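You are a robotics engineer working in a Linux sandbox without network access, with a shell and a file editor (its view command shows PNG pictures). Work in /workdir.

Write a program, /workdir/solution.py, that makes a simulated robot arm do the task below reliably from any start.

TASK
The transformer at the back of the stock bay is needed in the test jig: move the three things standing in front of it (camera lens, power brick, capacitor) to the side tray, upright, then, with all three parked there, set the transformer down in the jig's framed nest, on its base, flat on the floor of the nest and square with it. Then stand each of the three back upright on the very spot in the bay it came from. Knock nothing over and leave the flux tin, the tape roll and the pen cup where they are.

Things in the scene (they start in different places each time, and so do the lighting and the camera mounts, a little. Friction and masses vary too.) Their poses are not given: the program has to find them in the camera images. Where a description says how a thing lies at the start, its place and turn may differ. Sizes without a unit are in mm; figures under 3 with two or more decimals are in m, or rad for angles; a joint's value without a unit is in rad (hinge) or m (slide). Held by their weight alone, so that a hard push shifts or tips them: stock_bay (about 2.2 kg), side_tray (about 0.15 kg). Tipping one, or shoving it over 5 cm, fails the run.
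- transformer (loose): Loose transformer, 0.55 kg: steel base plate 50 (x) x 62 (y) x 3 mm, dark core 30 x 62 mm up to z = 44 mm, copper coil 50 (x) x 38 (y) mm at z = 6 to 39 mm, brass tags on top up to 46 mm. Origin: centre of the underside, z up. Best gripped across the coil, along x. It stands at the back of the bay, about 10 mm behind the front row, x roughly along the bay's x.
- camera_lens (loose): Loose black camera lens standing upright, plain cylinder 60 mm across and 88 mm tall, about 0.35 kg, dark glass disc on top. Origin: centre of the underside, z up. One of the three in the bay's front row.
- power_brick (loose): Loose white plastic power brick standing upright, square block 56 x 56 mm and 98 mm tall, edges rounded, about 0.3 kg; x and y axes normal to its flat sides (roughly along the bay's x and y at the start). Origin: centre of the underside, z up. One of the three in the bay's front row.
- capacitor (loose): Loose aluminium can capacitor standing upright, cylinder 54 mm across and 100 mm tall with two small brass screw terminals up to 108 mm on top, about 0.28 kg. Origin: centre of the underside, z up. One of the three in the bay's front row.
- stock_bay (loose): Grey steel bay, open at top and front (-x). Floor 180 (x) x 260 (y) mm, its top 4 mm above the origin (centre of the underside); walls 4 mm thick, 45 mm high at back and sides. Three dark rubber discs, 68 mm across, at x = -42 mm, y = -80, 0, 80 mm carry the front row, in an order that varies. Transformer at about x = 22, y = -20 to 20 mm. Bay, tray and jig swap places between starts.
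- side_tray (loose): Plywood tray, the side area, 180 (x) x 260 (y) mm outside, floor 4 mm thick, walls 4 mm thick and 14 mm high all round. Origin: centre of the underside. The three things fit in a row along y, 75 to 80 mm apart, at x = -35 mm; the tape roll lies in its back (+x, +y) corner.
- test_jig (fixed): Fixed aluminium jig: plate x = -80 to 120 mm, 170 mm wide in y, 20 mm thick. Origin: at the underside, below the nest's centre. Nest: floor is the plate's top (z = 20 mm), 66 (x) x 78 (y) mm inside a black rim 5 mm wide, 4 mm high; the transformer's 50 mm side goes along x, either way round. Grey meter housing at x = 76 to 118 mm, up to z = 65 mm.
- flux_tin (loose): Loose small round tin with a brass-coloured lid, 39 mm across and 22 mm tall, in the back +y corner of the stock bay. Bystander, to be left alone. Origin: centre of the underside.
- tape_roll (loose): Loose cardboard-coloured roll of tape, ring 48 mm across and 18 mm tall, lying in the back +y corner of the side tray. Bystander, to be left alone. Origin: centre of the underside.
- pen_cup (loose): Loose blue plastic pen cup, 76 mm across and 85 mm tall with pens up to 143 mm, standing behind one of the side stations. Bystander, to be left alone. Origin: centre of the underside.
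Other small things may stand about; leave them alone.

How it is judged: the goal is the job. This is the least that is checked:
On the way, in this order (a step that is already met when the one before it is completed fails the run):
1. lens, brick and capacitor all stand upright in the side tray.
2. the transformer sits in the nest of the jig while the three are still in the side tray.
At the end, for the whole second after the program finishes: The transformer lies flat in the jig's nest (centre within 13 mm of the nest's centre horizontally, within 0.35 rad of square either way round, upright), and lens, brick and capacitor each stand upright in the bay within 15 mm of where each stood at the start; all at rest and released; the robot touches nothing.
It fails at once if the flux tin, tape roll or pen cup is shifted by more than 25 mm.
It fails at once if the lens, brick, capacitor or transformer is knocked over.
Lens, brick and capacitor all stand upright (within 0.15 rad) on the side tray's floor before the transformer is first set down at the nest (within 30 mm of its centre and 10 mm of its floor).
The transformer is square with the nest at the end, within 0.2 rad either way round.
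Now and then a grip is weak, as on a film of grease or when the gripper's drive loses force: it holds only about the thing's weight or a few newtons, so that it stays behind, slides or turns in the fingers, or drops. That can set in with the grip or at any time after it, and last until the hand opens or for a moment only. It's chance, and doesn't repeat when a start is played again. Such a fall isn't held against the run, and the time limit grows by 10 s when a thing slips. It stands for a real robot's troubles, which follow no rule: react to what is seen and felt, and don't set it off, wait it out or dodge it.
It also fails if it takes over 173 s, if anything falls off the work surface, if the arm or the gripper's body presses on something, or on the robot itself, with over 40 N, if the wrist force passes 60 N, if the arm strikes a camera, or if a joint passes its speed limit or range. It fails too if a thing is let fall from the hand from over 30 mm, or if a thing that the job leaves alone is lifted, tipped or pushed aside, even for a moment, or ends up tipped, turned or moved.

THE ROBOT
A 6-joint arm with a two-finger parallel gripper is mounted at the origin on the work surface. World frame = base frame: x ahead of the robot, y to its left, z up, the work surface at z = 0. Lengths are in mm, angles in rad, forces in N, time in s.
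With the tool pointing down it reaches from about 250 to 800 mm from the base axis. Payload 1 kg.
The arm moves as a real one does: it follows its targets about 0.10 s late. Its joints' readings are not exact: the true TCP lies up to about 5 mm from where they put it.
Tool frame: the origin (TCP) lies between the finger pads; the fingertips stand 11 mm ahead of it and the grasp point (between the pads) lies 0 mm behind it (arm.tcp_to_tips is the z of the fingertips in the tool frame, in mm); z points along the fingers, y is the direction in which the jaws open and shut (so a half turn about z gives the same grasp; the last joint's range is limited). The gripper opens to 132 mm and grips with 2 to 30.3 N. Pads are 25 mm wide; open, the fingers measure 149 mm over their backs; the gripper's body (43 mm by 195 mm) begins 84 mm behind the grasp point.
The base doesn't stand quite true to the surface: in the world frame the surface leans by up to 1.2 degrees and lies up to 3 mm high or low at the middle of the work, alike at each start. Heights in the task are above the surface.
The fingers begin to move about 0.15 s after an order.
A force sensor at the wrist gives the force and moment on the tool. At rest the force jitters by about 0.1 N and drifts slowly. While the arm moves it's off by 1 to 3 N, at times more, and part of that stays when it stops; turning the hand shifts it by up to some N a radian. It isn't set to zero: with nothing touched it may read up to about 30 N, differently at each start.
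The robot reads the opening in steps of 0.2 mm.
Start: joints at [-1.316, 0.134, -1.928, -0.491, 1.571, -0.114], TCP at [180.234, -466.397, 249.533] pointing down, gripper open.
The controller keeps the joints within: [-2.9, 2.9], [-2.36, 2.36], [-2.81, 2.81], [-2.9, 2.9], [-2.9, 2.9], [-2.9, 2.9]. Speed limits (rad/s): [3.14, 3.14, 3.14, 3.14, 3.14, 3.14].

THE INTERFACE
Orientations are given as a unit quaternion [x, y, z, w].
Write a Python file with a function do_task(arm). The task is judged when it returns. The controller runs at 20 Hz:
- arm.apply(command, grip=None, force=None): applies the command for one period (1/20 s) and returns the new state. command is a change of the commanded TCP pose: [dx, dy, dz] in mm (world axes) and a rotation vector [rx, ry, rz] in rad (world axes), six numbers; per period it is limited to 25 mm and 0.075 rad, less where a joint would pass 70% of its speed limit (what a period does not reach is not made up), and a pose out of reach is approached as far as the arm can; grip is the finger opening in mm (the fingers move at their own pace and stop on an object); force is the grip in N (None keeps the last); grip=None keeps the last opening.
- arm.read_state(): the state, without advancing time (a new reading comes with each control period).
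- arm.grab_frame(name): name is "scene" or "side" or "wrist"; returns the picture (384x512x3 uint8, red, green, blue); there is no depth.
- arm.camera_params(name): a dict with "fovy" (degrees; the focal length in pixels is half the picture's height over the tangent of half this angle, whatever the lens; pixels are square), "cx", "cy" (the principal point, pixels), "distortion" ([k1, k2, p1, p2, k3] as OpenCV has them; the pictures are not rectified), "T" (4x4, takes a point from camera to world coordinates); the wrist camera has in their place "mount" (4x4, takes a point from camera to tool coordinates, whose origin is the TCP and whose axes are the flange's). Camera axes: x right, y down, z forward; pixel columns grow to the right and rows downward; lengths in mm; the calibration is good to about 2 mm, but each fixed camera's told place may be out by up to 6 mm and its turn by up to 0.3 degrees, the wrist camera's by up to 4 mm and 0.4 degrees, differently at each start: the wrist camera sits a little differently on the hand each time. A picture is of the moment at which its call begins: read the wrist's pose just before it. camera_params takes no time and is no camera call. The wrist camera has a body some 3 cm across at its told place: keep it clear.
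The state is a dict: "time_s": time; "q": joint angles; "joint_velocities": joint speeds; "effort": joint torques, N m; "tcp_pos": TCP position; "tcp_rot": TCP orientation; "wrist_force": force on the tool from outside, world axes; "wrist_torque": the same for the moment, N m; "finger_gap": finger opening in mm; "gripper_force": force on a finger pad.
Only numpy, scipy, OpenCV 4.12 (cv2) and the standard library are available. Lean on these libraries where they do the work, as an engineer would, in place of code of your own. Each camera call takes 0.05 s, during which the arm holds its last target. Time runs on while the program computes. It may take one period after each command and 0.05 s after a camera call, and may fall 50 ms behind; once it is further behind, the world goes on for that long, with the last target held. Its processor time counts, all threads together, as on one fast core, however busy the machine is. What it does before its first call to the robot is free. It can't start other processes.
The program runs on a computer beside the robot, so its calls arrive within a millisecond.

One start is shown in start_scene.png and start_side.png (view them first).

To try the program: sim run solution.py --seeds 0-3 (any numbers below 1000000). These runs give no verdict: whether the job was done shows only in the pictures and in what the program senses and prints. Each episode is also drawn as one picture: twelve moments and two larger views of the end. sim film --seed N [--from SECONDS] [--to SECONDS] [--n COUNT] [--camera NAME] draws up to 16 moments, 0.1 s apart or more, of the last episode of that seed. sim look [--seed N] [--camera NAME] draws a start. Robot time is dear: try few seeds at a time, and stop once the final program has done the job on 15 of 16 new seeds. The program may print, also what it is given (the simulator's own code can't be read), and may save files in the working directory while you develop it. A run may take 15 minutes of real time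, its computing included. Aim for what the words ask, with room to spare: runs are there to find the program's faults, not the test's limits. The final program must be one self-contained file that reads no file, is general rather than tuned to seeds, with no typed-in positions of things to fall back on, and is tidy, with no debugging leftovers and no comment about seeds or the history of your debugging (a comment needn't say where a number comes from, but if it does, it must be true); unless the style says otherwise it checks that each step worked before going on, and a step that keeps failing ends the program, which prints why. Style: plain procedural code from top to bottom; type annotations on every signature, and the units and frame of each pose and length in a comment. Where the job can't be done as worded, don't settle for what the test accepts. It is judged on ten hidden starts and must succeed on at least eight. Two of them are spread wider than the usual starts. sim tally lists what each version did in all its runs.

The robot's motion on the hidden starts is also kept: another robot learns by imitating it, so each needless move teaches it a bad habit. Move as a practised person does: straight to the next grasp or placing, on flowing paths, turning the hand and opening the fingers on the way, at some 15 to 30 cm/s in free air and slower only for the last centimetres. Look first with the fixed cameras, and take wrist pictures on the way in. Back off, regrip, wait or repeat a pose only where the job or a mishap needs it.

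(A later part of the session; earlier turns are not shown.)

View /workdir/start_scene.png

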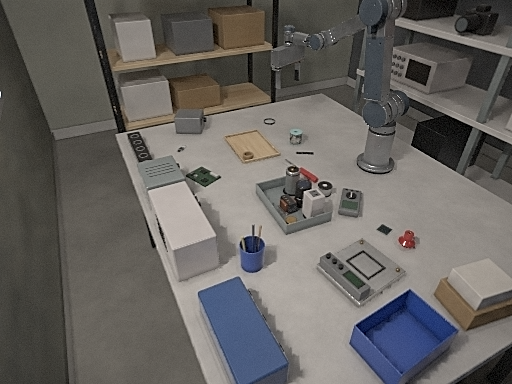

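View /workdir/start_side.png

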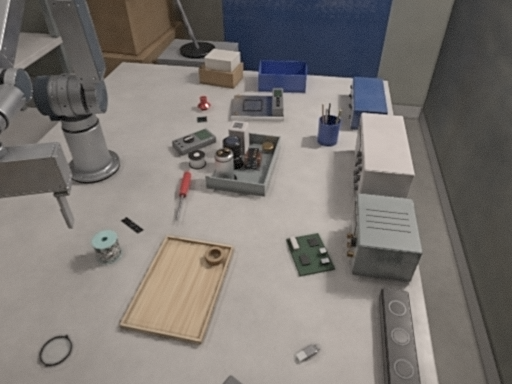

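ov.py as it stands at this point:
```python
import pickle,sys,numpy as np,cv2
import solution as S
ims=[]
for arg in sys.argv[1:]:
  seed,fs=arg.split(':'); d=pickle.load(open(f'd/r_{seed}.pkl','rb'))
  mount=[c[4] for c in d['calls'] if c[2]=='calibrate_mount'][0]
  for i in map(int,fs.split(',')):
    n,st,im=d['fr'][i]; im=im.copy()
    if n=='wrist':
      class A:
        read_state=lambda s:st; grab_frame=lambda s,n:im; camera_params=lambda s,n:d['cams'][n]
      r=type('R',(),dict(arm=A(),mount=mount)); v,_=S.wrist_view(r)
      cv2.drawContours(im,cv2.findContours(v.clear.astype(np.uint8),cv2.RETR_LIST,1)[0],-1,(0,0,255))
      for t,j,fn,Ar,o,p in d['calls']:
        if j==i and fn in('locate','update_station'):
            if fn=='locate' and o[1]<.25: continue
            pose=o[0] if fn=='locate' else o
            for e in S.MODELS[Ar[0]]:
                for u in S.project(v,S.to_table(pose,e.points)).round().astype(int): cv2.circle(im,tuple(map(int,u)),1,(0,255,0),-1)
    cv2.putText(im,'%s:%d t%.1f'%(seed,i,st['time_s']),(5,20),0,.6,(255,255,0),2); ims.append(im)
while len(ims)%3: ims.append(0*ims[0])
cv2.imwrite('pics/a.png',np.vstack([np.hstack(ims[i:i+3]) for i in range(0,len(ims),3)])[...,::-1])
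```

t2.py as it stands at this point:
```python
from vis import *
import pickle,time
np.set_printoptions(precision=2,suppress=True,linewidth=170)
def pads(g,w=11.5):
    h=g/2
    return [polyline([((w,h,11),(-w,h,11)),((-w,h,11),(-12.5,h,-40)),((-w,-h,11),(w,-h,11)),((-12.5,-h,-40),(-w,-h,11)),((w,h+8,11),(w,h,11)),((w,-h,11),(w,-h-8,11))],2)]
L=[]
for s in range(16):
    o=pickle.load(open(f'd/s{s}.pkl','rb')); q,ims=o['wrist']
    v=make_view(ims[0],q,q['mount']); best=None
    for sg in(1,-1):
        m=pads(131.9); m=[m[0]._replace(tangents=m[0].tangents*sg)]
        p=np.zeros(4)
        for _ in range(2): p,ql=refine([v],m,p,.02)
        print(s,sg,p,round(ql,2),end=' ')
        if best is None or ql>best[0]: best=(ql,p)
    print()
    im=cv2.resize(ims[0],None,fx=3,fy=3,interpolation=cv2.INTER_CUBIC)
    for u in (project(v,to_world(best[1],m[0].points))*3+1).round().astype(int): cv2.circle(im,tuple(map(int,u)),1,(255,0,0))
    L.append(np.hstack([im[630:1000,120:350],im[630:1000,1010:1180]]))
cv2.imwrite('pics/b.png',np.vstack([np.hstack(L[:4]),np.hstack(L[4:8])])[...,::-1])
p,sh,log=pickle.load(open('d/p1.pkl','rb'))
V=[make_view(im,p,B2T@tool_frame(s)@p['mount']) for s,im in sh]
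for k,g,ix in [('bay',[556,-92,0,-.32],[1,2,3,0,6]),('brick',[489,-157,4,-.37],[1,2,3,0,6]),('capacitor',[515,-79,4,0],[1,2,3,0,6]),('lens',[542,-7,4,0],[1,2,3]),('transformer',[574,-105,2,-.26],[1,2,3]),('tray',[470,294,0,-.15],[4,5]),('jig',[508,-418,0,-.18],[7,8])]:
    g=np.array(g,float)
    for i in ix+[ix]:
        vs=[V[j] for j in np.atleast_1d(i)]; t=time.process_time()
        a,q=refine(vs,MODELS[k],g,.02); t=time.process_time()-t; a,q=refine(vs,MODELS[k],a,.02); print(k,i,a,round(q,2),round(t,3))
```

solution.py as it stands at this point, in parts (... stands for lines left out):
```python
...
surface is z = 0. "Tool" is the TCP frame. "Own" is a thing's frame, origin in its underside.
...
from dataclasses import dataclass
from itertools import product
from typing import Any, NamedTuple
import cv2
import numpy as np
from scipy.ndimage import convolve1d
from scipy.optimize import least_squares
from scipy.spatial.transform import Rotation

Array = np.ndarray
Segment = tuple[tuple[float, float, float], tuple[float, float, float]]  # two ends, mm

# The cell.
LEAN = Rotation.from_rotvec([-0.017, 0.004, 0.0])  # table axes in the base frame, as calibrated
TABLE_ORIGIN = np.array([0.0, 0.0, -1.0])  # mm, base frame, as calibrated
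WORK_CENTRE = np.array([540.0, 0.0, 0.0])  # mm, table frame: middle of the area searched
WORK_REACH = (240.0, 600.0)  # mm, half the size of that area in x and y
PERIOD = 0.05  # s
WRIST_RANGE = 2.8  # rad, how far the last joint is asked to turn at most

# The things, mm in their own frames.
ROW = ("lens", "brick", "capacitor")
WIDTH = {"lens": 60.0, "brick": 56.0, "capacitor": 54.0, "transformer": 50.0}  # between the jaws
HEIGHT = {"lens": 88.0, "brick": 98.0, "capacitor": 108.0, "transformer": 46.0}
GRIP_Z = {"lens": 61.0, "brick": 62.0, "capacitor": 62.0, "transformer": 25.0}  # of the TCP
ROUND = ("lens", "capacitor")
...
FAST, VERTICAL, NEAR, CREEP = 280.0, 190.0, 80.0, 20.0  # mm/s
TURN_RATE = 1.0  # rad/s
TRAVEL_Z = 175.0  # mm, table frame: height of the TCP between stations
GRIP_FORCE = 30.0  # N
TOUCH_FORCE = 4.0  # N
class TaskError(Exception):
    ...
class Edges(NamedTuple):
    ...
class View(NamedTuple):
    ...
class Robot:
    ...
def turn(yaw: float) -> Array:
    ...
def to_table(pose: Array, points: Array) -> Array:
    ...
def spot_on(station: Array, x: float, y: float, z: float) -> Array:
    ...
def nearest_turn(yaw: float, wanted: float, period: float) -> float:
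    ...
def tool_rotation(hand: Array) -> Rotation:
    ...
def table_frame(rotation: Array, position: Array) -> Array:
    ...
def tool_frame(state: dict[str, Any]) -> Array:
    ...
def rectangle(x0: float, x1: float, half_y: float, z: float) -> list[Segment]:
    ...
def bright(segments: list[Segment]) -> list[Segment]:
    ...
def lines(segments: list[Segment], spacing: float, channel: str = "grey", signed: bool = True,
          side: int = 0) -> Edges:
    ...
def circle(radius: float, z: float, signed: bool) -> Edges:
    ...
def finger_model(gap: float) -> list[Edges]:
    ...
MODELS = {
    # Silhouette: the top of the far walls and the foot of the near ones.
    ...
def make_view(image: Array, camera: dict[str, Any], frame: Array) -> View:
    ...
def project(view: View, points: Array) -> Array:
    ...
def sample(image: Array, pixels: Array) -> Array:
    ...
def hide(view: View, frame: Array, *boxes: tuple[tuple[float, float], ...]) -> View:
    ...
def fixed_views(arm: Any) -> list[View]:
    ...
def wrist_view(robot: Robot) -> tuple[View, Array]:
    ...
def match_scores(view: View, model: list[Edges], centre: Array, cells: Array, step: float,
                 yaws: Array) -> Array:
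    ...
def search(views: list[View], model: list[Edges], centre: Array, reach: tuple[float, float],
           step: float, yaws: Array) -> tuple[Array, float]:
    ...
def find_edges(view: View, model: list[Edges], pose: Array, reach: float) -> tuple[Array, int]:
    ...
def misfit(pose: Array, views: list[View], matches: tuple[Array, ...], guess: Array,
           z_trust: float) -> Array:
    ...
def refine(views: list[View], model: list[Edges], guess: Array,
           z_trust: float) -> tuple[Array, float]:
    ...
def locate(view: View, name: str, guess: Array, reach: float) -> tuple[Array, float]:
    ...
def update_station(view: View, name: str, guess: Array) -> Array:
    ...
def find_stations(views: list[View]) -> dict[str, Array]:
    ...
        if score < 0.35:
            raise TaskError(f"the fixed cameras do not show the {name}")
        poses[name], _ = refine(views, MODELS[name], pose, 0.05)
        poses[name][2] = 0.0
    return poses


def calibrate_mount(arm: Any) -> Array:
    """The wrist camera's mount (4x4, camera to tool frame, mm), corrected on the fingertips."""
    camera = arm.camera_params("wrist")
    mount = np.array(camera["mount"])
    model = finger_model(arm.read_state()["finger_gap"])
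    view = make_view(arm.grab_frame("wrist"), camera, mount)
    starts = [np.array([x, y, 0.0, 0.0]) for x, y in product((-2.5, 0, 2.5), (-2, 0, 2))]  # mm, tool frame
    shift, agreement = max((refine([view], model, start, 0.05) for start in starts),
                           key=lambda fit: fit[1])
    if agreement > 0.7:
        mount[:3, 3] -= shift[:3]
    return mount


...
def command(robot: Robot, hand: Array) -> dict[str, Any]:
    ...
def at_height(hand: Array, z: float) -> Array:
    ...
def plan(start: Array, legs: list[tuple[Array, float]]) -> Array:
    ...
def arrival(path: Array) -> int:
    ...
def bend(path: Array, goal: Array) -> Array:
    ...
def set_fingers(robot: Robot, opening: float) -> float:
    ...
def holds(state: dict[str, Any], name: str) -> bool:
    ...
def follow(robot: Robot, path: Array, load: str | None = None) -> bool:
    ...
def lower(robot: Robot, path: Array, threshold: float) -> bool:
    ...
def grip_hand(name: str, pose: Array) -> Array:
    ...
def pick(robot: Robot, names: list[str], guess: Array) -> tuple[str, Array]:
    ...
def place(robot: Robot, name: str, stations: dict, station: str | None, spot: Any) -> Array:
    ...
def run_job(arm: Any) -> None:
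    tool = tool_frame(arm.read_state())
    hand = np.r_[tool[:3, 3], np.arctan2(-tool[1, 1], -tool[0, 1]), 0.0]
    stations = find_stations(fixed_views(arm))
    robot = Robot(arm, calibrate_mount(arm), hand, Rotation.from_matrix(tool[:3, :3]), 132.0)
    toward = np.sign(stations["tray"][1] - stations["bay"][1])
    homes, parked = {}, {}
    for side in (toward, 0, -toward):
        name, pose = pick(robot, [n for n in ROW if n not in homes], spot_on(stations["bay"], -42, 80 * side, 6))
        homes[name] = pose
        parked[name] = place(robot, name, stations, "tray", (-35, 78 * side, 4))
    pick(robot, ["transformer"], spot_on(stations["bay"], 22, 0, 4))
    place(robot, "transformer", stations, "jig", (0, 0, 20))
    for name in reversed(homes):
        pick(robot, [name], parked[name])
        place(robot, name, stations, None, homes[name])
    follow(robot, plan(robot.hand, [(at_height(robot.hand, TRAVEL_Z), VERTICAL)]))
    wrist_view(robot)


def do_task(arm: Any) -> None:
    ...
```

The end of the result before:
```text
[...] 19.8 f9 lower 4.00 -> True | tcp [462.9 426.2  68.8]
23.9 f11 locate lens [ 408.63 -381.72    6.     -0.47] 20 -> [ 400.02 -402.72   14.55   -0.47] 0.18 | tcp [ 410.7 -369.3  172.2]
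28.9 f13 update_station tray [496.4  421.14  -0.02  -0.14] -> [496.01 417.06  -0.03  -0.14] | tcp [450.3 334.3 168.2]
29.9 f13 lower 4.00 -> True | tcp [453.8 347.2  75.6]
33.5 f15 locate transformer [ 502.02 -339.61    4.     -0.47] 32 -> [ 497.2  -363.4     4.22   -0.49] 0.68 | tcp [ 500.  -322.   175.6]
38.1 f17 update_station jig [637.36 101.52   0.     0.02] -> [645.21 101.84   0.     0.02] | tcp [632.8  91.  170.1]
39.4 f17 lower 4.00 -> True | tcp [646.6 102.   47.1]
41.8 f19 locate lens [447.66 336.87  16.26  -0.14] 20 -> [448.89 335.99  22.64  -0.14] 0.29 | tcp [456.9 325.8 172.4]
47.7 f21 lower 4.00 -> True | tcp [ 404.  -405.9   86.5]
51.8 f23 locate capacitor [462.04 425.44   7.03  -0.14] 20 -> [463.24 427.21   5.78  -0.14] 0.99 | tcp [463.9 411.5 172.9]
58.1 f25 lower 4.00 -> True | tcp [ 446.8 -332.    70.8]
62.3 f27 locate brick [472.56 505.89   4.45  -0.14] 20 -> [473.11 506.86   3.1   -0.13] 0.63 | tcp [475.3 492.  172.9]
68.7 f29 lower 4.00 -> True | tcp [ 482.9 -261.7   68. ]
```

```bash
cd /workdir; python3 ov.py 8:3 15:15,7,11 12:11,12,13,19,22,31 14:11,16; sim tally; sim film --seed 14 --from 34 --to 36 --n 4 --camera side; sim film --seed 14 --from 34 --to 36 --n 4 --camera scene
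```

View /workdir/pics/a.png

```text
version 1, probe0.py: 16 runs, on seeds 0-15; peak wrist force 0 N, highest fall 0 mm, largest shift of a thing to be left alone 0 mm
version 2, probe1.py: 1 runs, on seeds 2; peak wrist force 1 N, highest fall 0 mm, largest shift of a thing to be left alone 0 mm
version 3, dev.py: 1 runs, on seeds 2; peak wrist force 17 N, highest fall 0 mm, largest shift of a thing to be left alone 3 mm
version 4, dev.py: 6 runs, on seeds 0,3,8,12,14-15; peak wrist force 35 N, highest fall 0 mm, largest shift of a thing to be left alone 372 mm
The program as it stands hasn't run.
picture: /workdir/pics/part_0_14.png
picture: /workdir/pics/part_1_14.png
```

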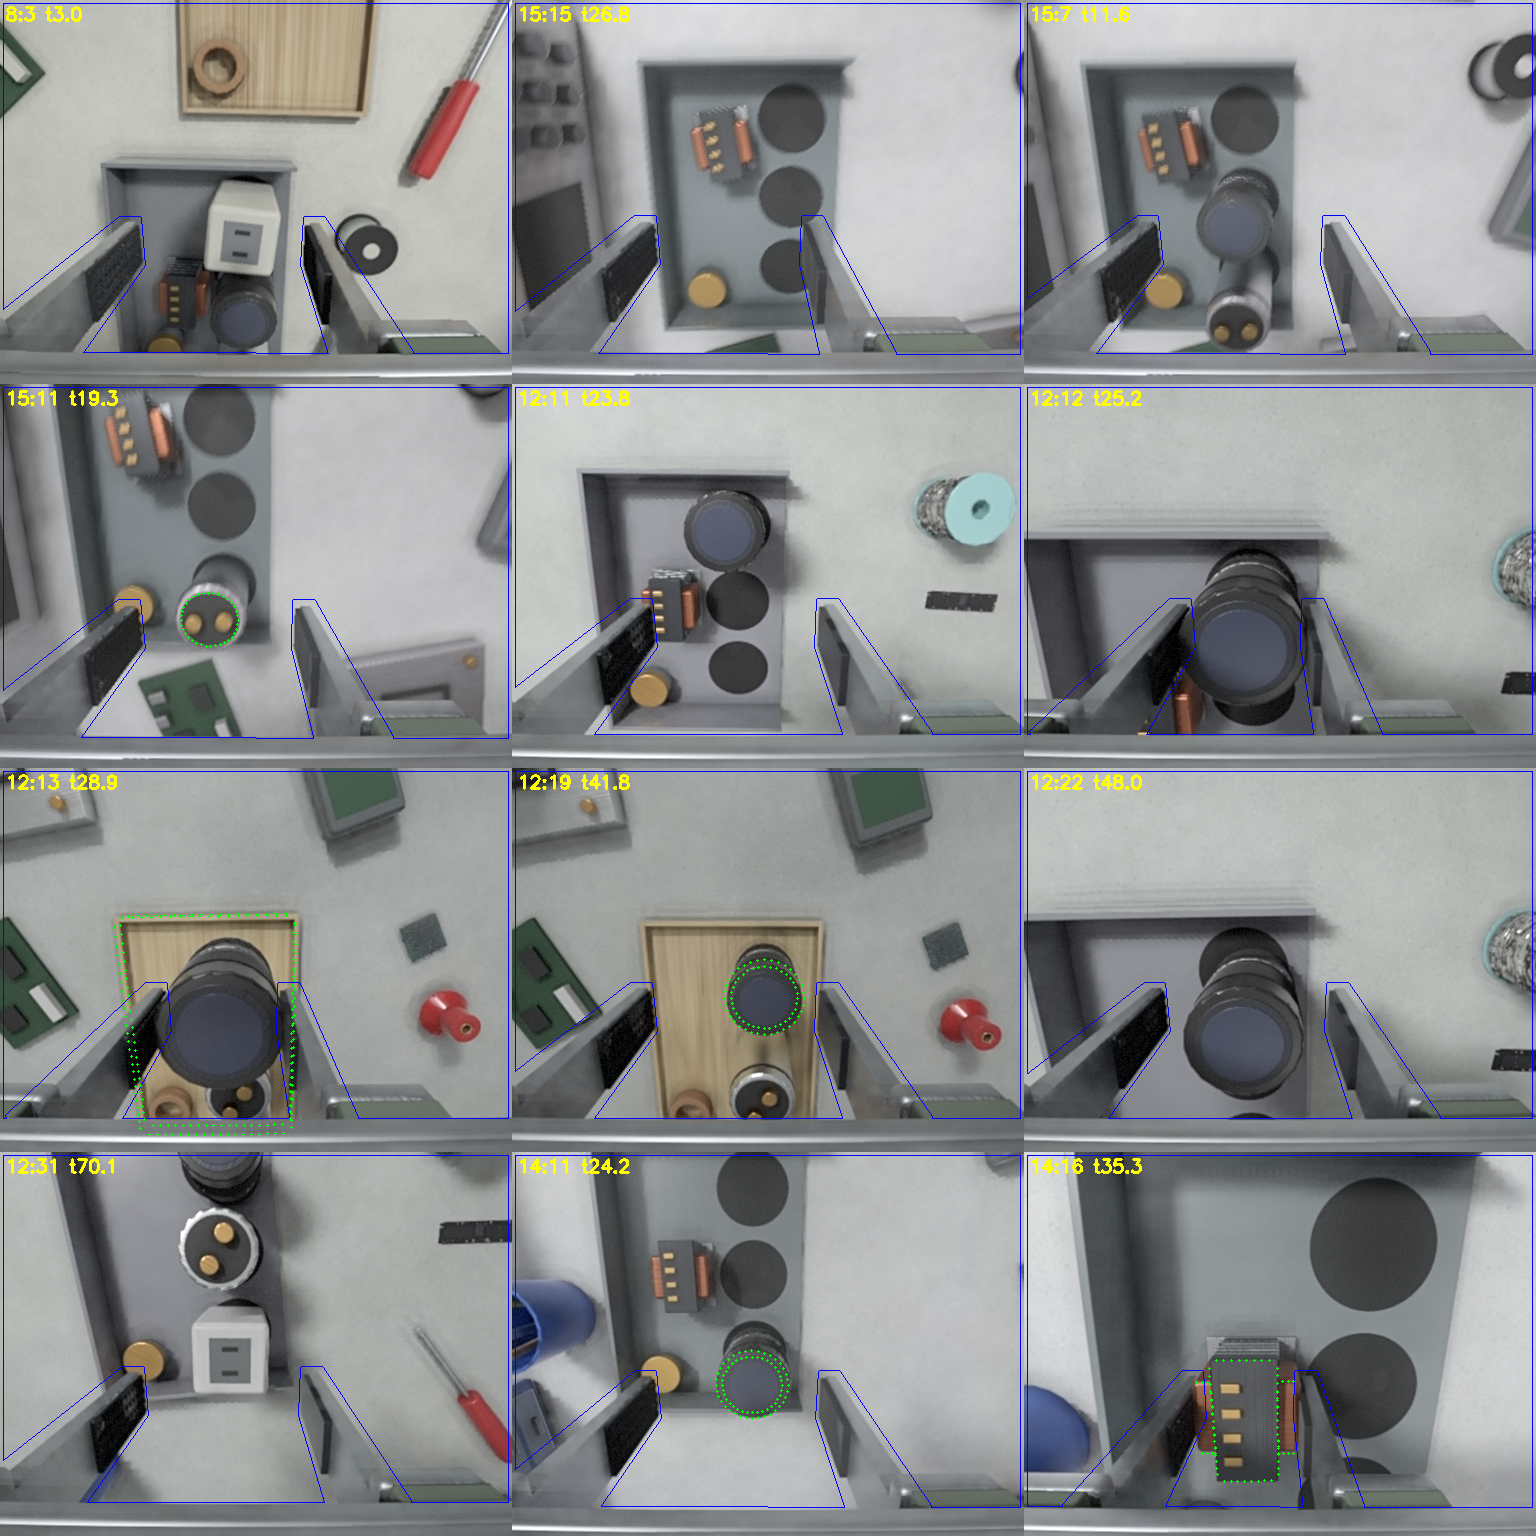

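```bash
cd /workdir; cat > df.py <<'E'
import pickle,sys,numpy as np,cv2
rows=[]
for s in sys.argv[1:]:
    d=pickle.load(open(f'd/r_{s}.pkl','rb'));r=[]
    for n in('scene','side'):
        f=[x[2] for x in d['fr'] if x[0]==n]; a,b=[cv2.cvtColor(i,cv2.COLOR_RGB2GRAY) for i in(f[0],f[-1])]
        im=np.dstack([b,b,a]).copy(); cv2.putText(im,s,(5,20),0,.7,(0,255,255),2); r.append(im)
    rows.append(np.hstack(r))
if len(rows)%2: rows.append(0*rows[0])
cv2.imwrite('pics/b.png',np.vstack([np.hstack(rows[i:i+2]) for i in range(0,len(rows),2)]))
E
python3 df.py 0 3 8 12 14 15 2
```

View /workdir/pics/b.png

View /workdir/pics/part_0_14.png

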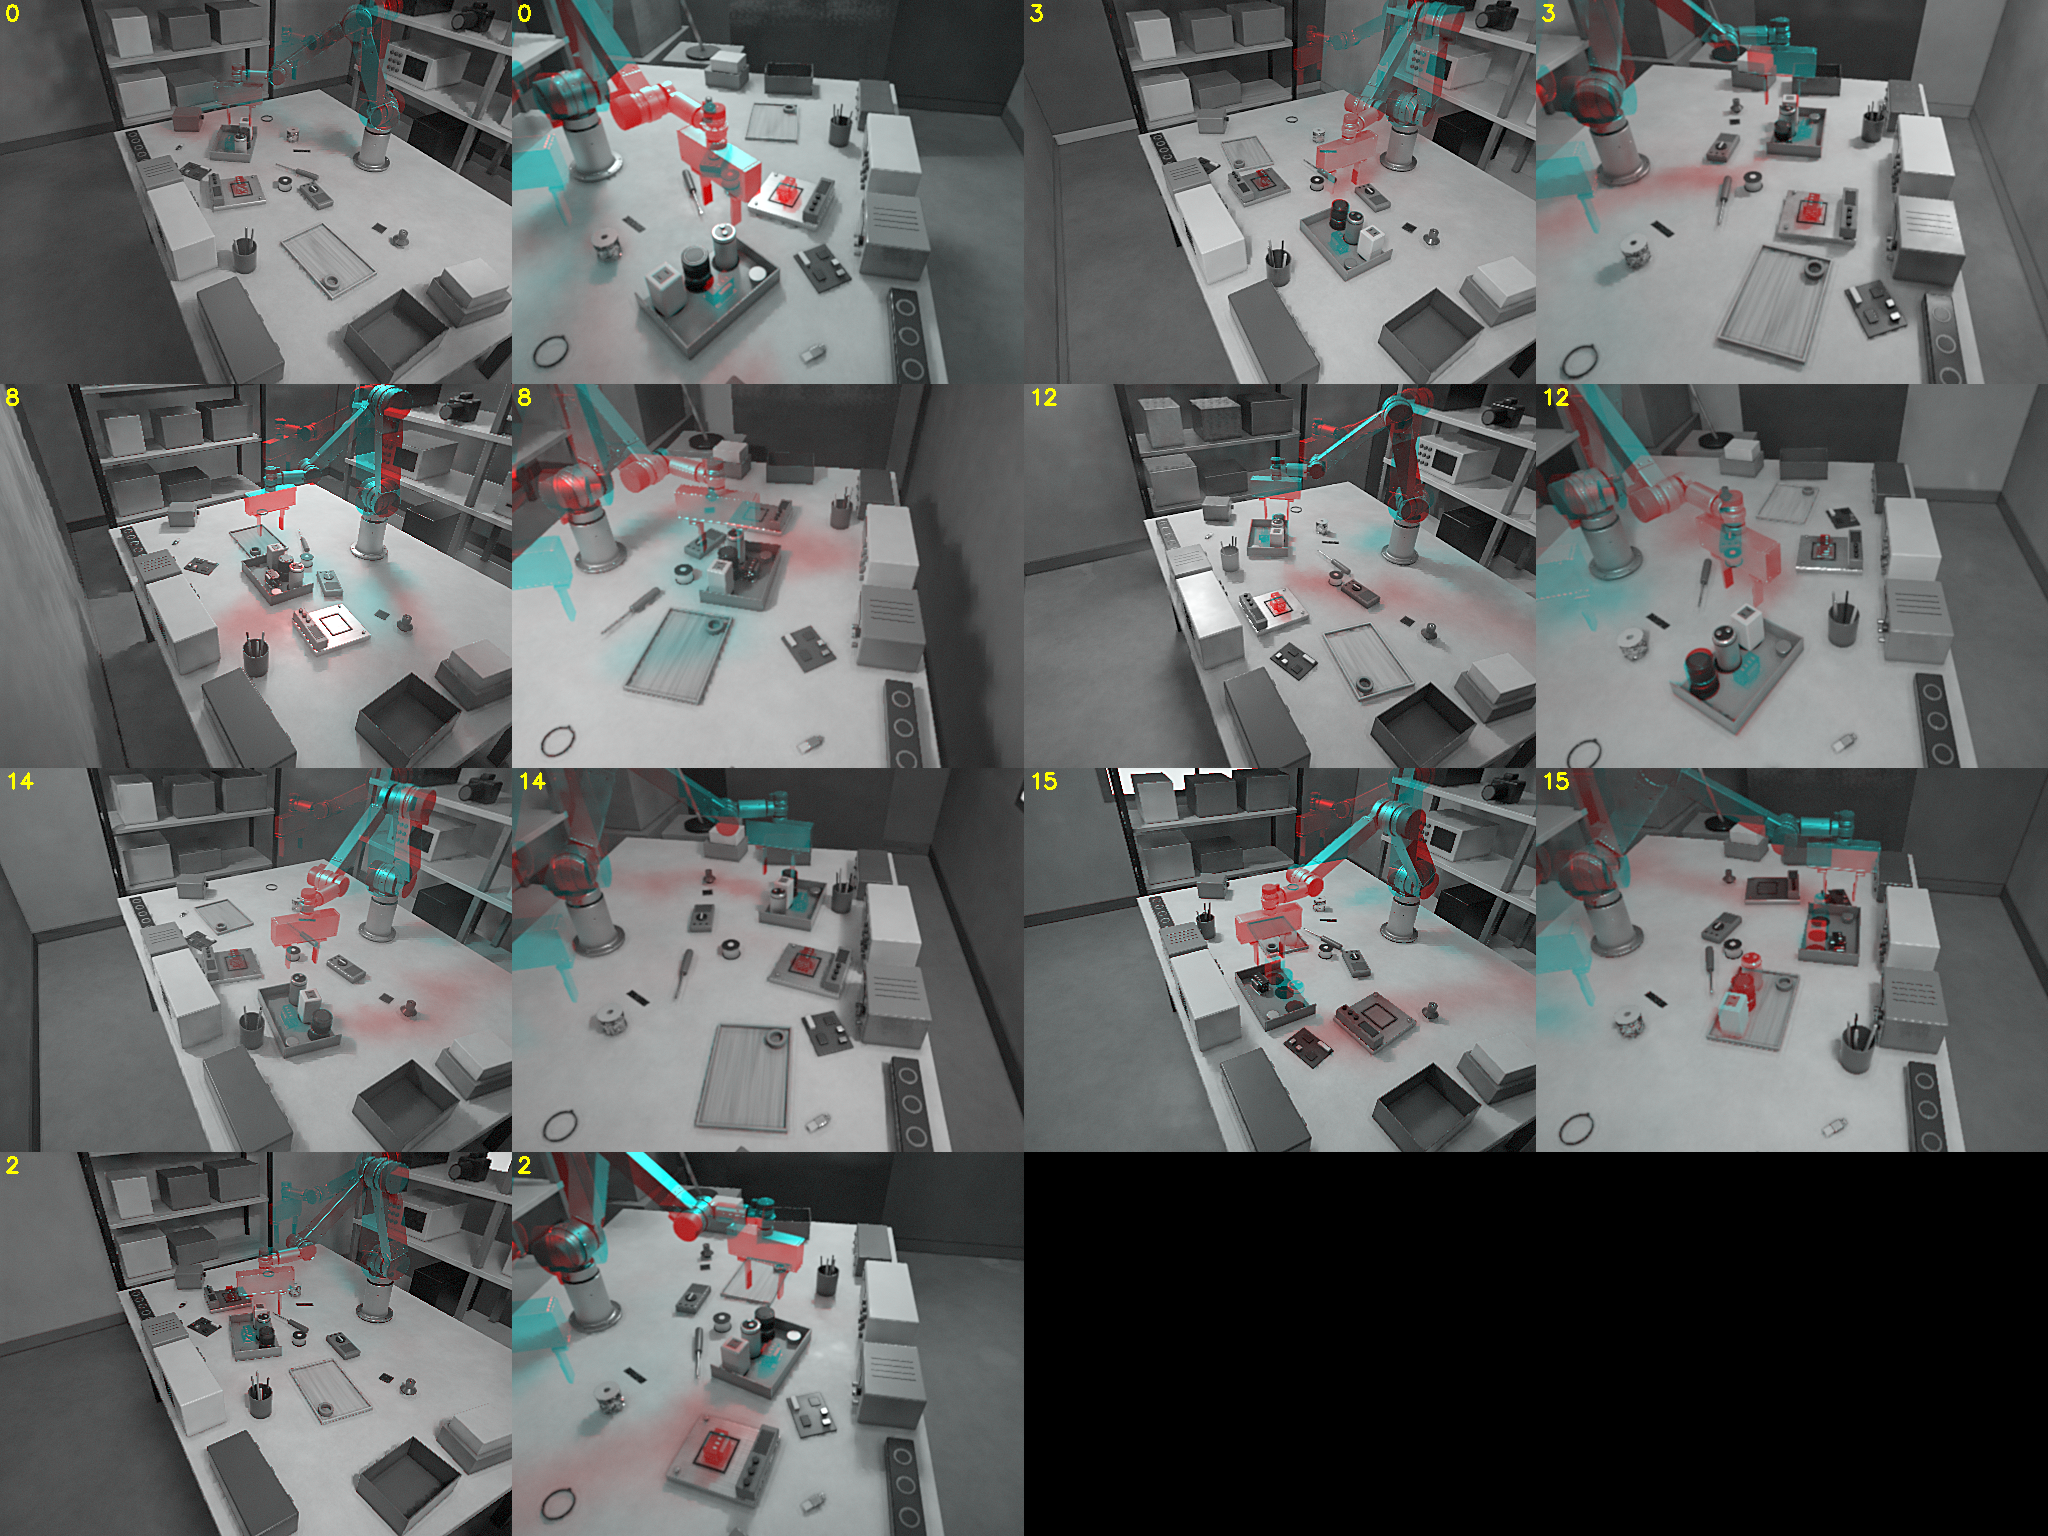

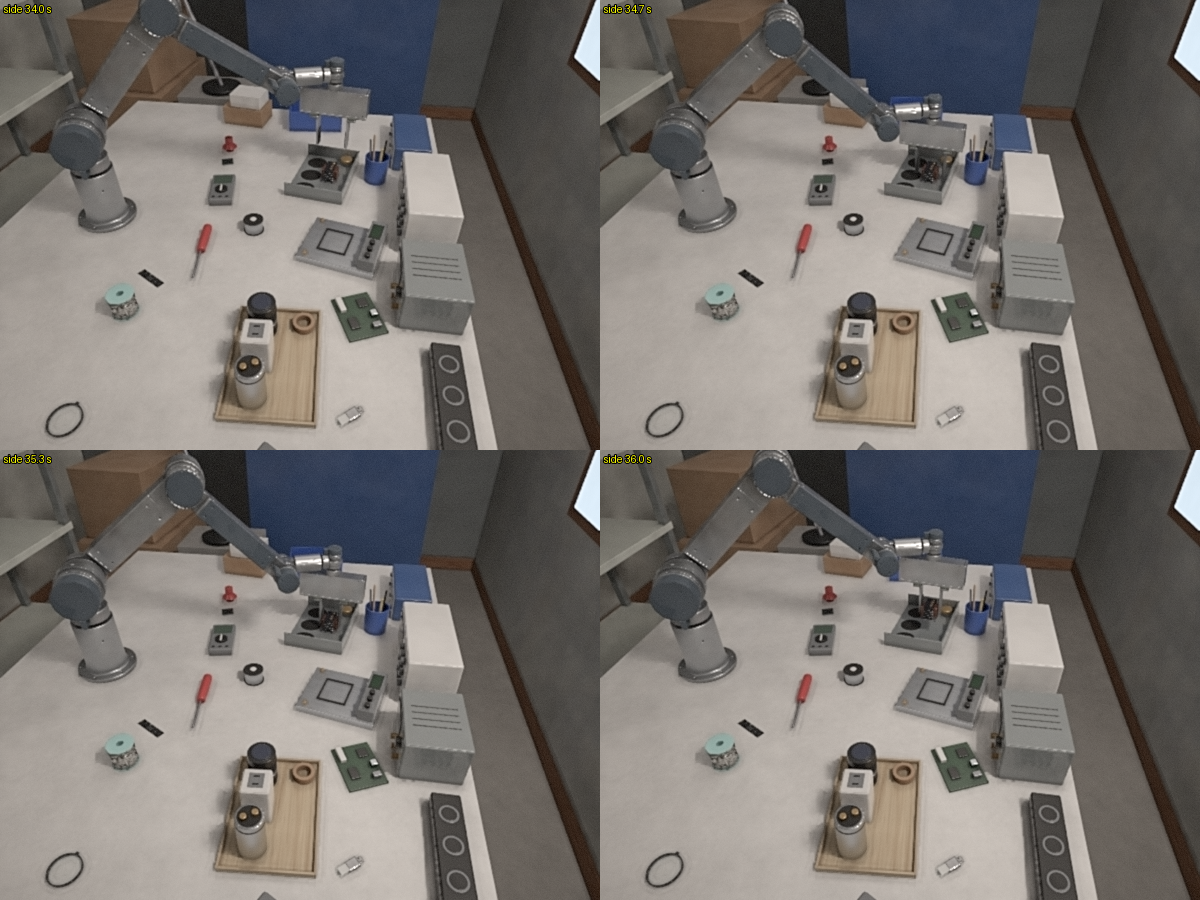

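```bash
cd /workdir; cat > t3.py <<'E'
import pickle,numpy as np,cv2,solution as S
np.set_printoptions(precision=2,suppress=True,linewidth=170)
def fv(s):
    o=pickle.load(open(f'd/s{s}.pkl','rb'))
    return [S.make_view(o[n][1][0],o[n][0],S.table_frame(o[n][0]['T'][:3,:3],o[n][0]['T'][:3,3])) for n in('scene','side')],[o[n][1][0] for n in('scene','side')]
if __name__=='__main__':
  V,I=fv(14); rows=[]
  X,Y=np.meshgrid(np.arange(940,660,-1.25),np.arange(450,-450,-1.25),indexing='ij')
  for z in(0,85,105,125,145):
    r=np.hstack([S.sample(im,S.project(v,np.dstack([X,Y,0*X+z]))) for v,im in zip(V,I)]); r[32::40,::6]=(255,0,0); r[::6,::80]=(255,0,0); rows.append(r)
  cv2.imwrite('pics/a.png',np.vstack(rows)[...,::-1])
  A=[];b=[]
  for s in(0,2,3,14,15):
    d=pickle.load(open(f'd/r_{s}.pkl','rb')); k=0
    for t,i,n,Ar,o,p in d['calls']:
        if n=='set_fingers' and Ar[0]==0: g=p
        if n=='lower' and o:
            A.append([*(p-g)[:2],[1,1,1,0,-1,-1,-1][k],k==3,1]); b.append(p[2]-g[2]); k+=1
  x=np.linalg.lstsq(np.array(A,float),b)[0]; print(x*[1e3,1e3,1,1,1],np.array(A)@x-b)
E
python3 t3.py
```

View /workdir/pics/a.png

```text
[ 6.69 -2.64  0.11 17.36 -0.1 ] [-0.55 -0.26 -0.03  1.24 -0.23  0.08  0.32 -0.35 -0.08  0.11 -3.82 -0.32 -0.09  0.19 -0.77 -0.45 -0.05  1.22 -0.22  0.21  0.71 -0.59 -0.1   0.44  1.35 -0.77 -0.23  0.36
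  0.6   0.95  1.13]
```

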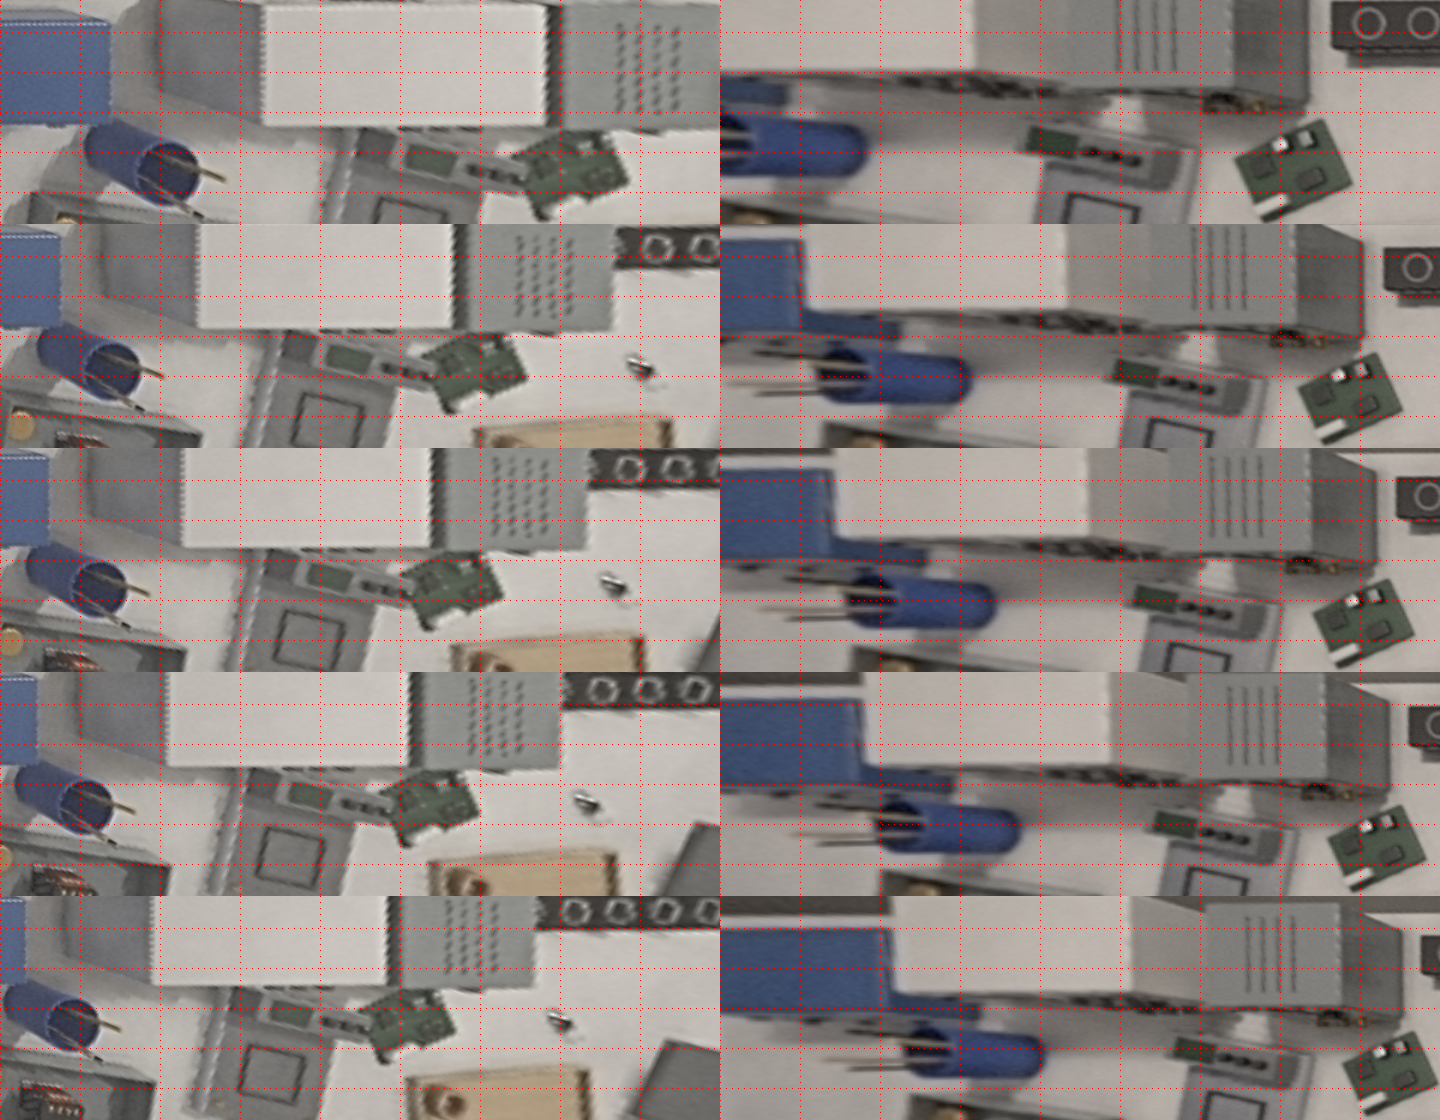

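```bash
cd /workdir; sed -i 's/\[-0.017, 0.004, 0.0\]/[-0.0195, -0.001, 0.0]/; s/np.array(\[0.0, 0.0, -1.0\])/np.array([0.0, 0.0, -3.5])/' solution.py
cat > t4.py <<'E'
from t3 import *
import time
cv2.setNumThreads(1); ims=[]
for s in range(16):
    V,I=fv(s); I=[cv2.resize(i,None,fx=2,fy=2,interpolation=cv2.INTER_CUBIC) for i in I]
    bay=S.find_stations(V)['bay']; print(s,bay,end=' '); P=[('bay',bay)]
    t=time.process_time()
    for n in('brick','capacitor','transformer'):
        c=S.spot_on(bay,22 if n=='transformer' else -42,0,4)
        p,sc=S.search(V,S.MODELS[n],c[:3],(90,130),2.,c[3]+np.array([0.]))
        p,ag=S.refine(V,S.MODELS[n],p,.1); P.append((n,p))
        print(n[:3],((p-bay)[:3]@S.turn(bay[3])).round(),'%.2f %.2f'%(sc,ag),end=' ')
    print('%.2f'%(time.process_time()-t))
    for v,im in zip(V,I):
        for n,p in P:
            for e in S.MODELS[n][:2]:
                for u in (S.project(v,S.to_table(p,e.points))*2+.5).round().astype(int): cv2.circle(im,tuple(map(int,u)),0,(0,255,0),2 if n=='bay' else 1)
        c=S.project(v,bay[:3]+[0,0,30])*2; ims.append(cv2.getRectSubPix(im,(250,240),tuple(map(float,c))))
cv2.imwrite('pics/a.png',np.vstack([np.hstack(ims[i:i+8]) for i in range(0,32,8)])[...,::-1])
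# lens crops
L=[]
for s in(0,2,3,12,14,15):
    d=pickle.load(open(f'd/r_{s}.pkl','rb')); mount=[c[4] for c in d['calls'] if c[2]=='calibrate_mount'][0]
    fs={}
    for t,i,n,A,o,p in d['calls']:
        if n=='locate' and (i not in fs or o[1]>fs[i][1][1]): fs[i]=(A[0],o)
    row=[]
    for i,(n,o) in fs.items():
        if n!='lens' or len(row)>=8: continue
        _,st,im=d['fr'][i]; v=S.make_view(im,d['cams']['wrist'],S.tool_frame(st)@mount)
        a,b=np.meshgrid(np.arange(-40,40,.4),np.arange(-40,40,.4)); px=S.project(v,np.dstack([a,b,0*a+88])+o[0][:3])
        w=S.sample(v.channels['warm'],px); row+=[S.sample(im,px),np.dstack([np.clip(128+w*200,0,255).astype(np.uint8)]*3)]
    L.append(np.hstack(row))
L=np.vstack(L); L[::25,::25]=(255,0,0); cv2.imwrite('pics/b.png',L[...,::-1])
E
python3 t4.py
```

View /workdir/pics/a.png

View /workdir/pics/b.png

```text
0 [ 475.01 -400.25    0.     -0.59] bri [-41. -71.   2.] 0.67 0.68 cap [-41.  93.   2.] 0.42 0.75 tra [23. 16.  4.] 0.37 0.52 0.07
1 [443.96 209.72   0.     0.11] bri [-44.  -0.   1.] 0.66 0.88 cap [-40.  79.   2.] 0.84 0.92 tra [18. -8.  1.] 0.42 0.67 0.06
2 [558.5  -90.42   0.    -0.33] bri [-44. -79.  -1.] 0.62 0.68 cap [-45.   4.  -0.] 0.84 0.74 tra [16.  1. -1.] 0.40 0.77 0.07
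3 [500.41 290.86   0.     0.04] bri [-36.  82.   1.] 0.60 0.74 cap [-38.  -1.   0.] 0.81 0.99 tra [29. 12.  1.] 0.27 0.64 0.07
4 [548.59  69.05   0.    -0.3 ] bri [-44.  79.   6.] 0.75 0.90 cap [-41.   1.   6.] 0.88 1.00 tra [19. 18.  2.] 0.29 0.64 0.06
5 [ 543.67 -318.14    0.     -0.19] bri [-64. -68.   9.] 0.56 0.76 cap [-57.  75.   2.] 0.53 0.75 tra [-0. 24.  6.] 0.40 0.58 0.07
6 [ 513.94 -363.55    0.      0.06] bri [-49.  81.   5.] 0.64 0.76 cap [-49.   0.   6.] 0.88 0.97 tra [18. 14.  2.] 0.40 0.69 0.07
7 [ 539.   -298.89    0.      0.13] bri [-38.  80.   5.] 0.67 0.68 cap [-36. -78.   5.] 0.73 0.79 tra [23. -0.  2.] 0.29 0.57 0.07
8 [499.66 -21.5    0.    -0.05] bri [-70. -80.   2.] 0.73 0.97 cap [-132.   50.    7.] 0.62 0.78 tra [-11.  10.   1.] 0.43 0.72 0.06
9 [ 512.58 -430.72    0.     -0.2 ] bri [-66.   5.  -3.] 0.56 0.93 cap [-70. -78.  -2.] 0.74 0.94 tra [-4. 20.  2.] 0.43 0.71 0.07
10 [ 478.33 -239.      0.     -0.36] bri [-79.  -0.   3.] 0.74 0.78 cap [-82.  81.   4.] 0.71 0.75 tra [39. -2.  5.] 0.24 0.51 0.06
11 [573.33 108.7    0.     0.17] bri [-32. -80.   7.] 0.76 0.98 cap [-36.  -2.   7.] 0.58 0.92 tra [ 33. -14.   7.] 0.36 0.61 0.07
12 [ 482.59 -329.54    0.     -0.47] bri [-39.  60.   4.] 0.77 0.90 cap [-40. -17.   4.] 0.68 0.79 tra [ 23. -26.   3.] 0.42 0.64 0.07
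13 [ 499.32 -343.53    0.      0.25] bri [-36.  79.   3.] 0.69 0.86 cap [-41. -78.   3.] 0.81 0.96 tra [25. 10.  5.] 0.40 0.63 0.06
14 [590.36 292.85   0.    -0.16] bri [-43.  -2.  -2.] 0.54 0.83 cap [-38. -83.  -1.] 0.77 0.97 tra [15.  1. -2.] 0.32 0.76 0.06
15 [660.66 132.59   0.     0.  ] bri [-41. -80.   1.] 0.69 0.99 cap [-39.  79.   2.] 0.78 0.96 tra [ 22. -62.  -2.] 0.37 0.64 0.06
```

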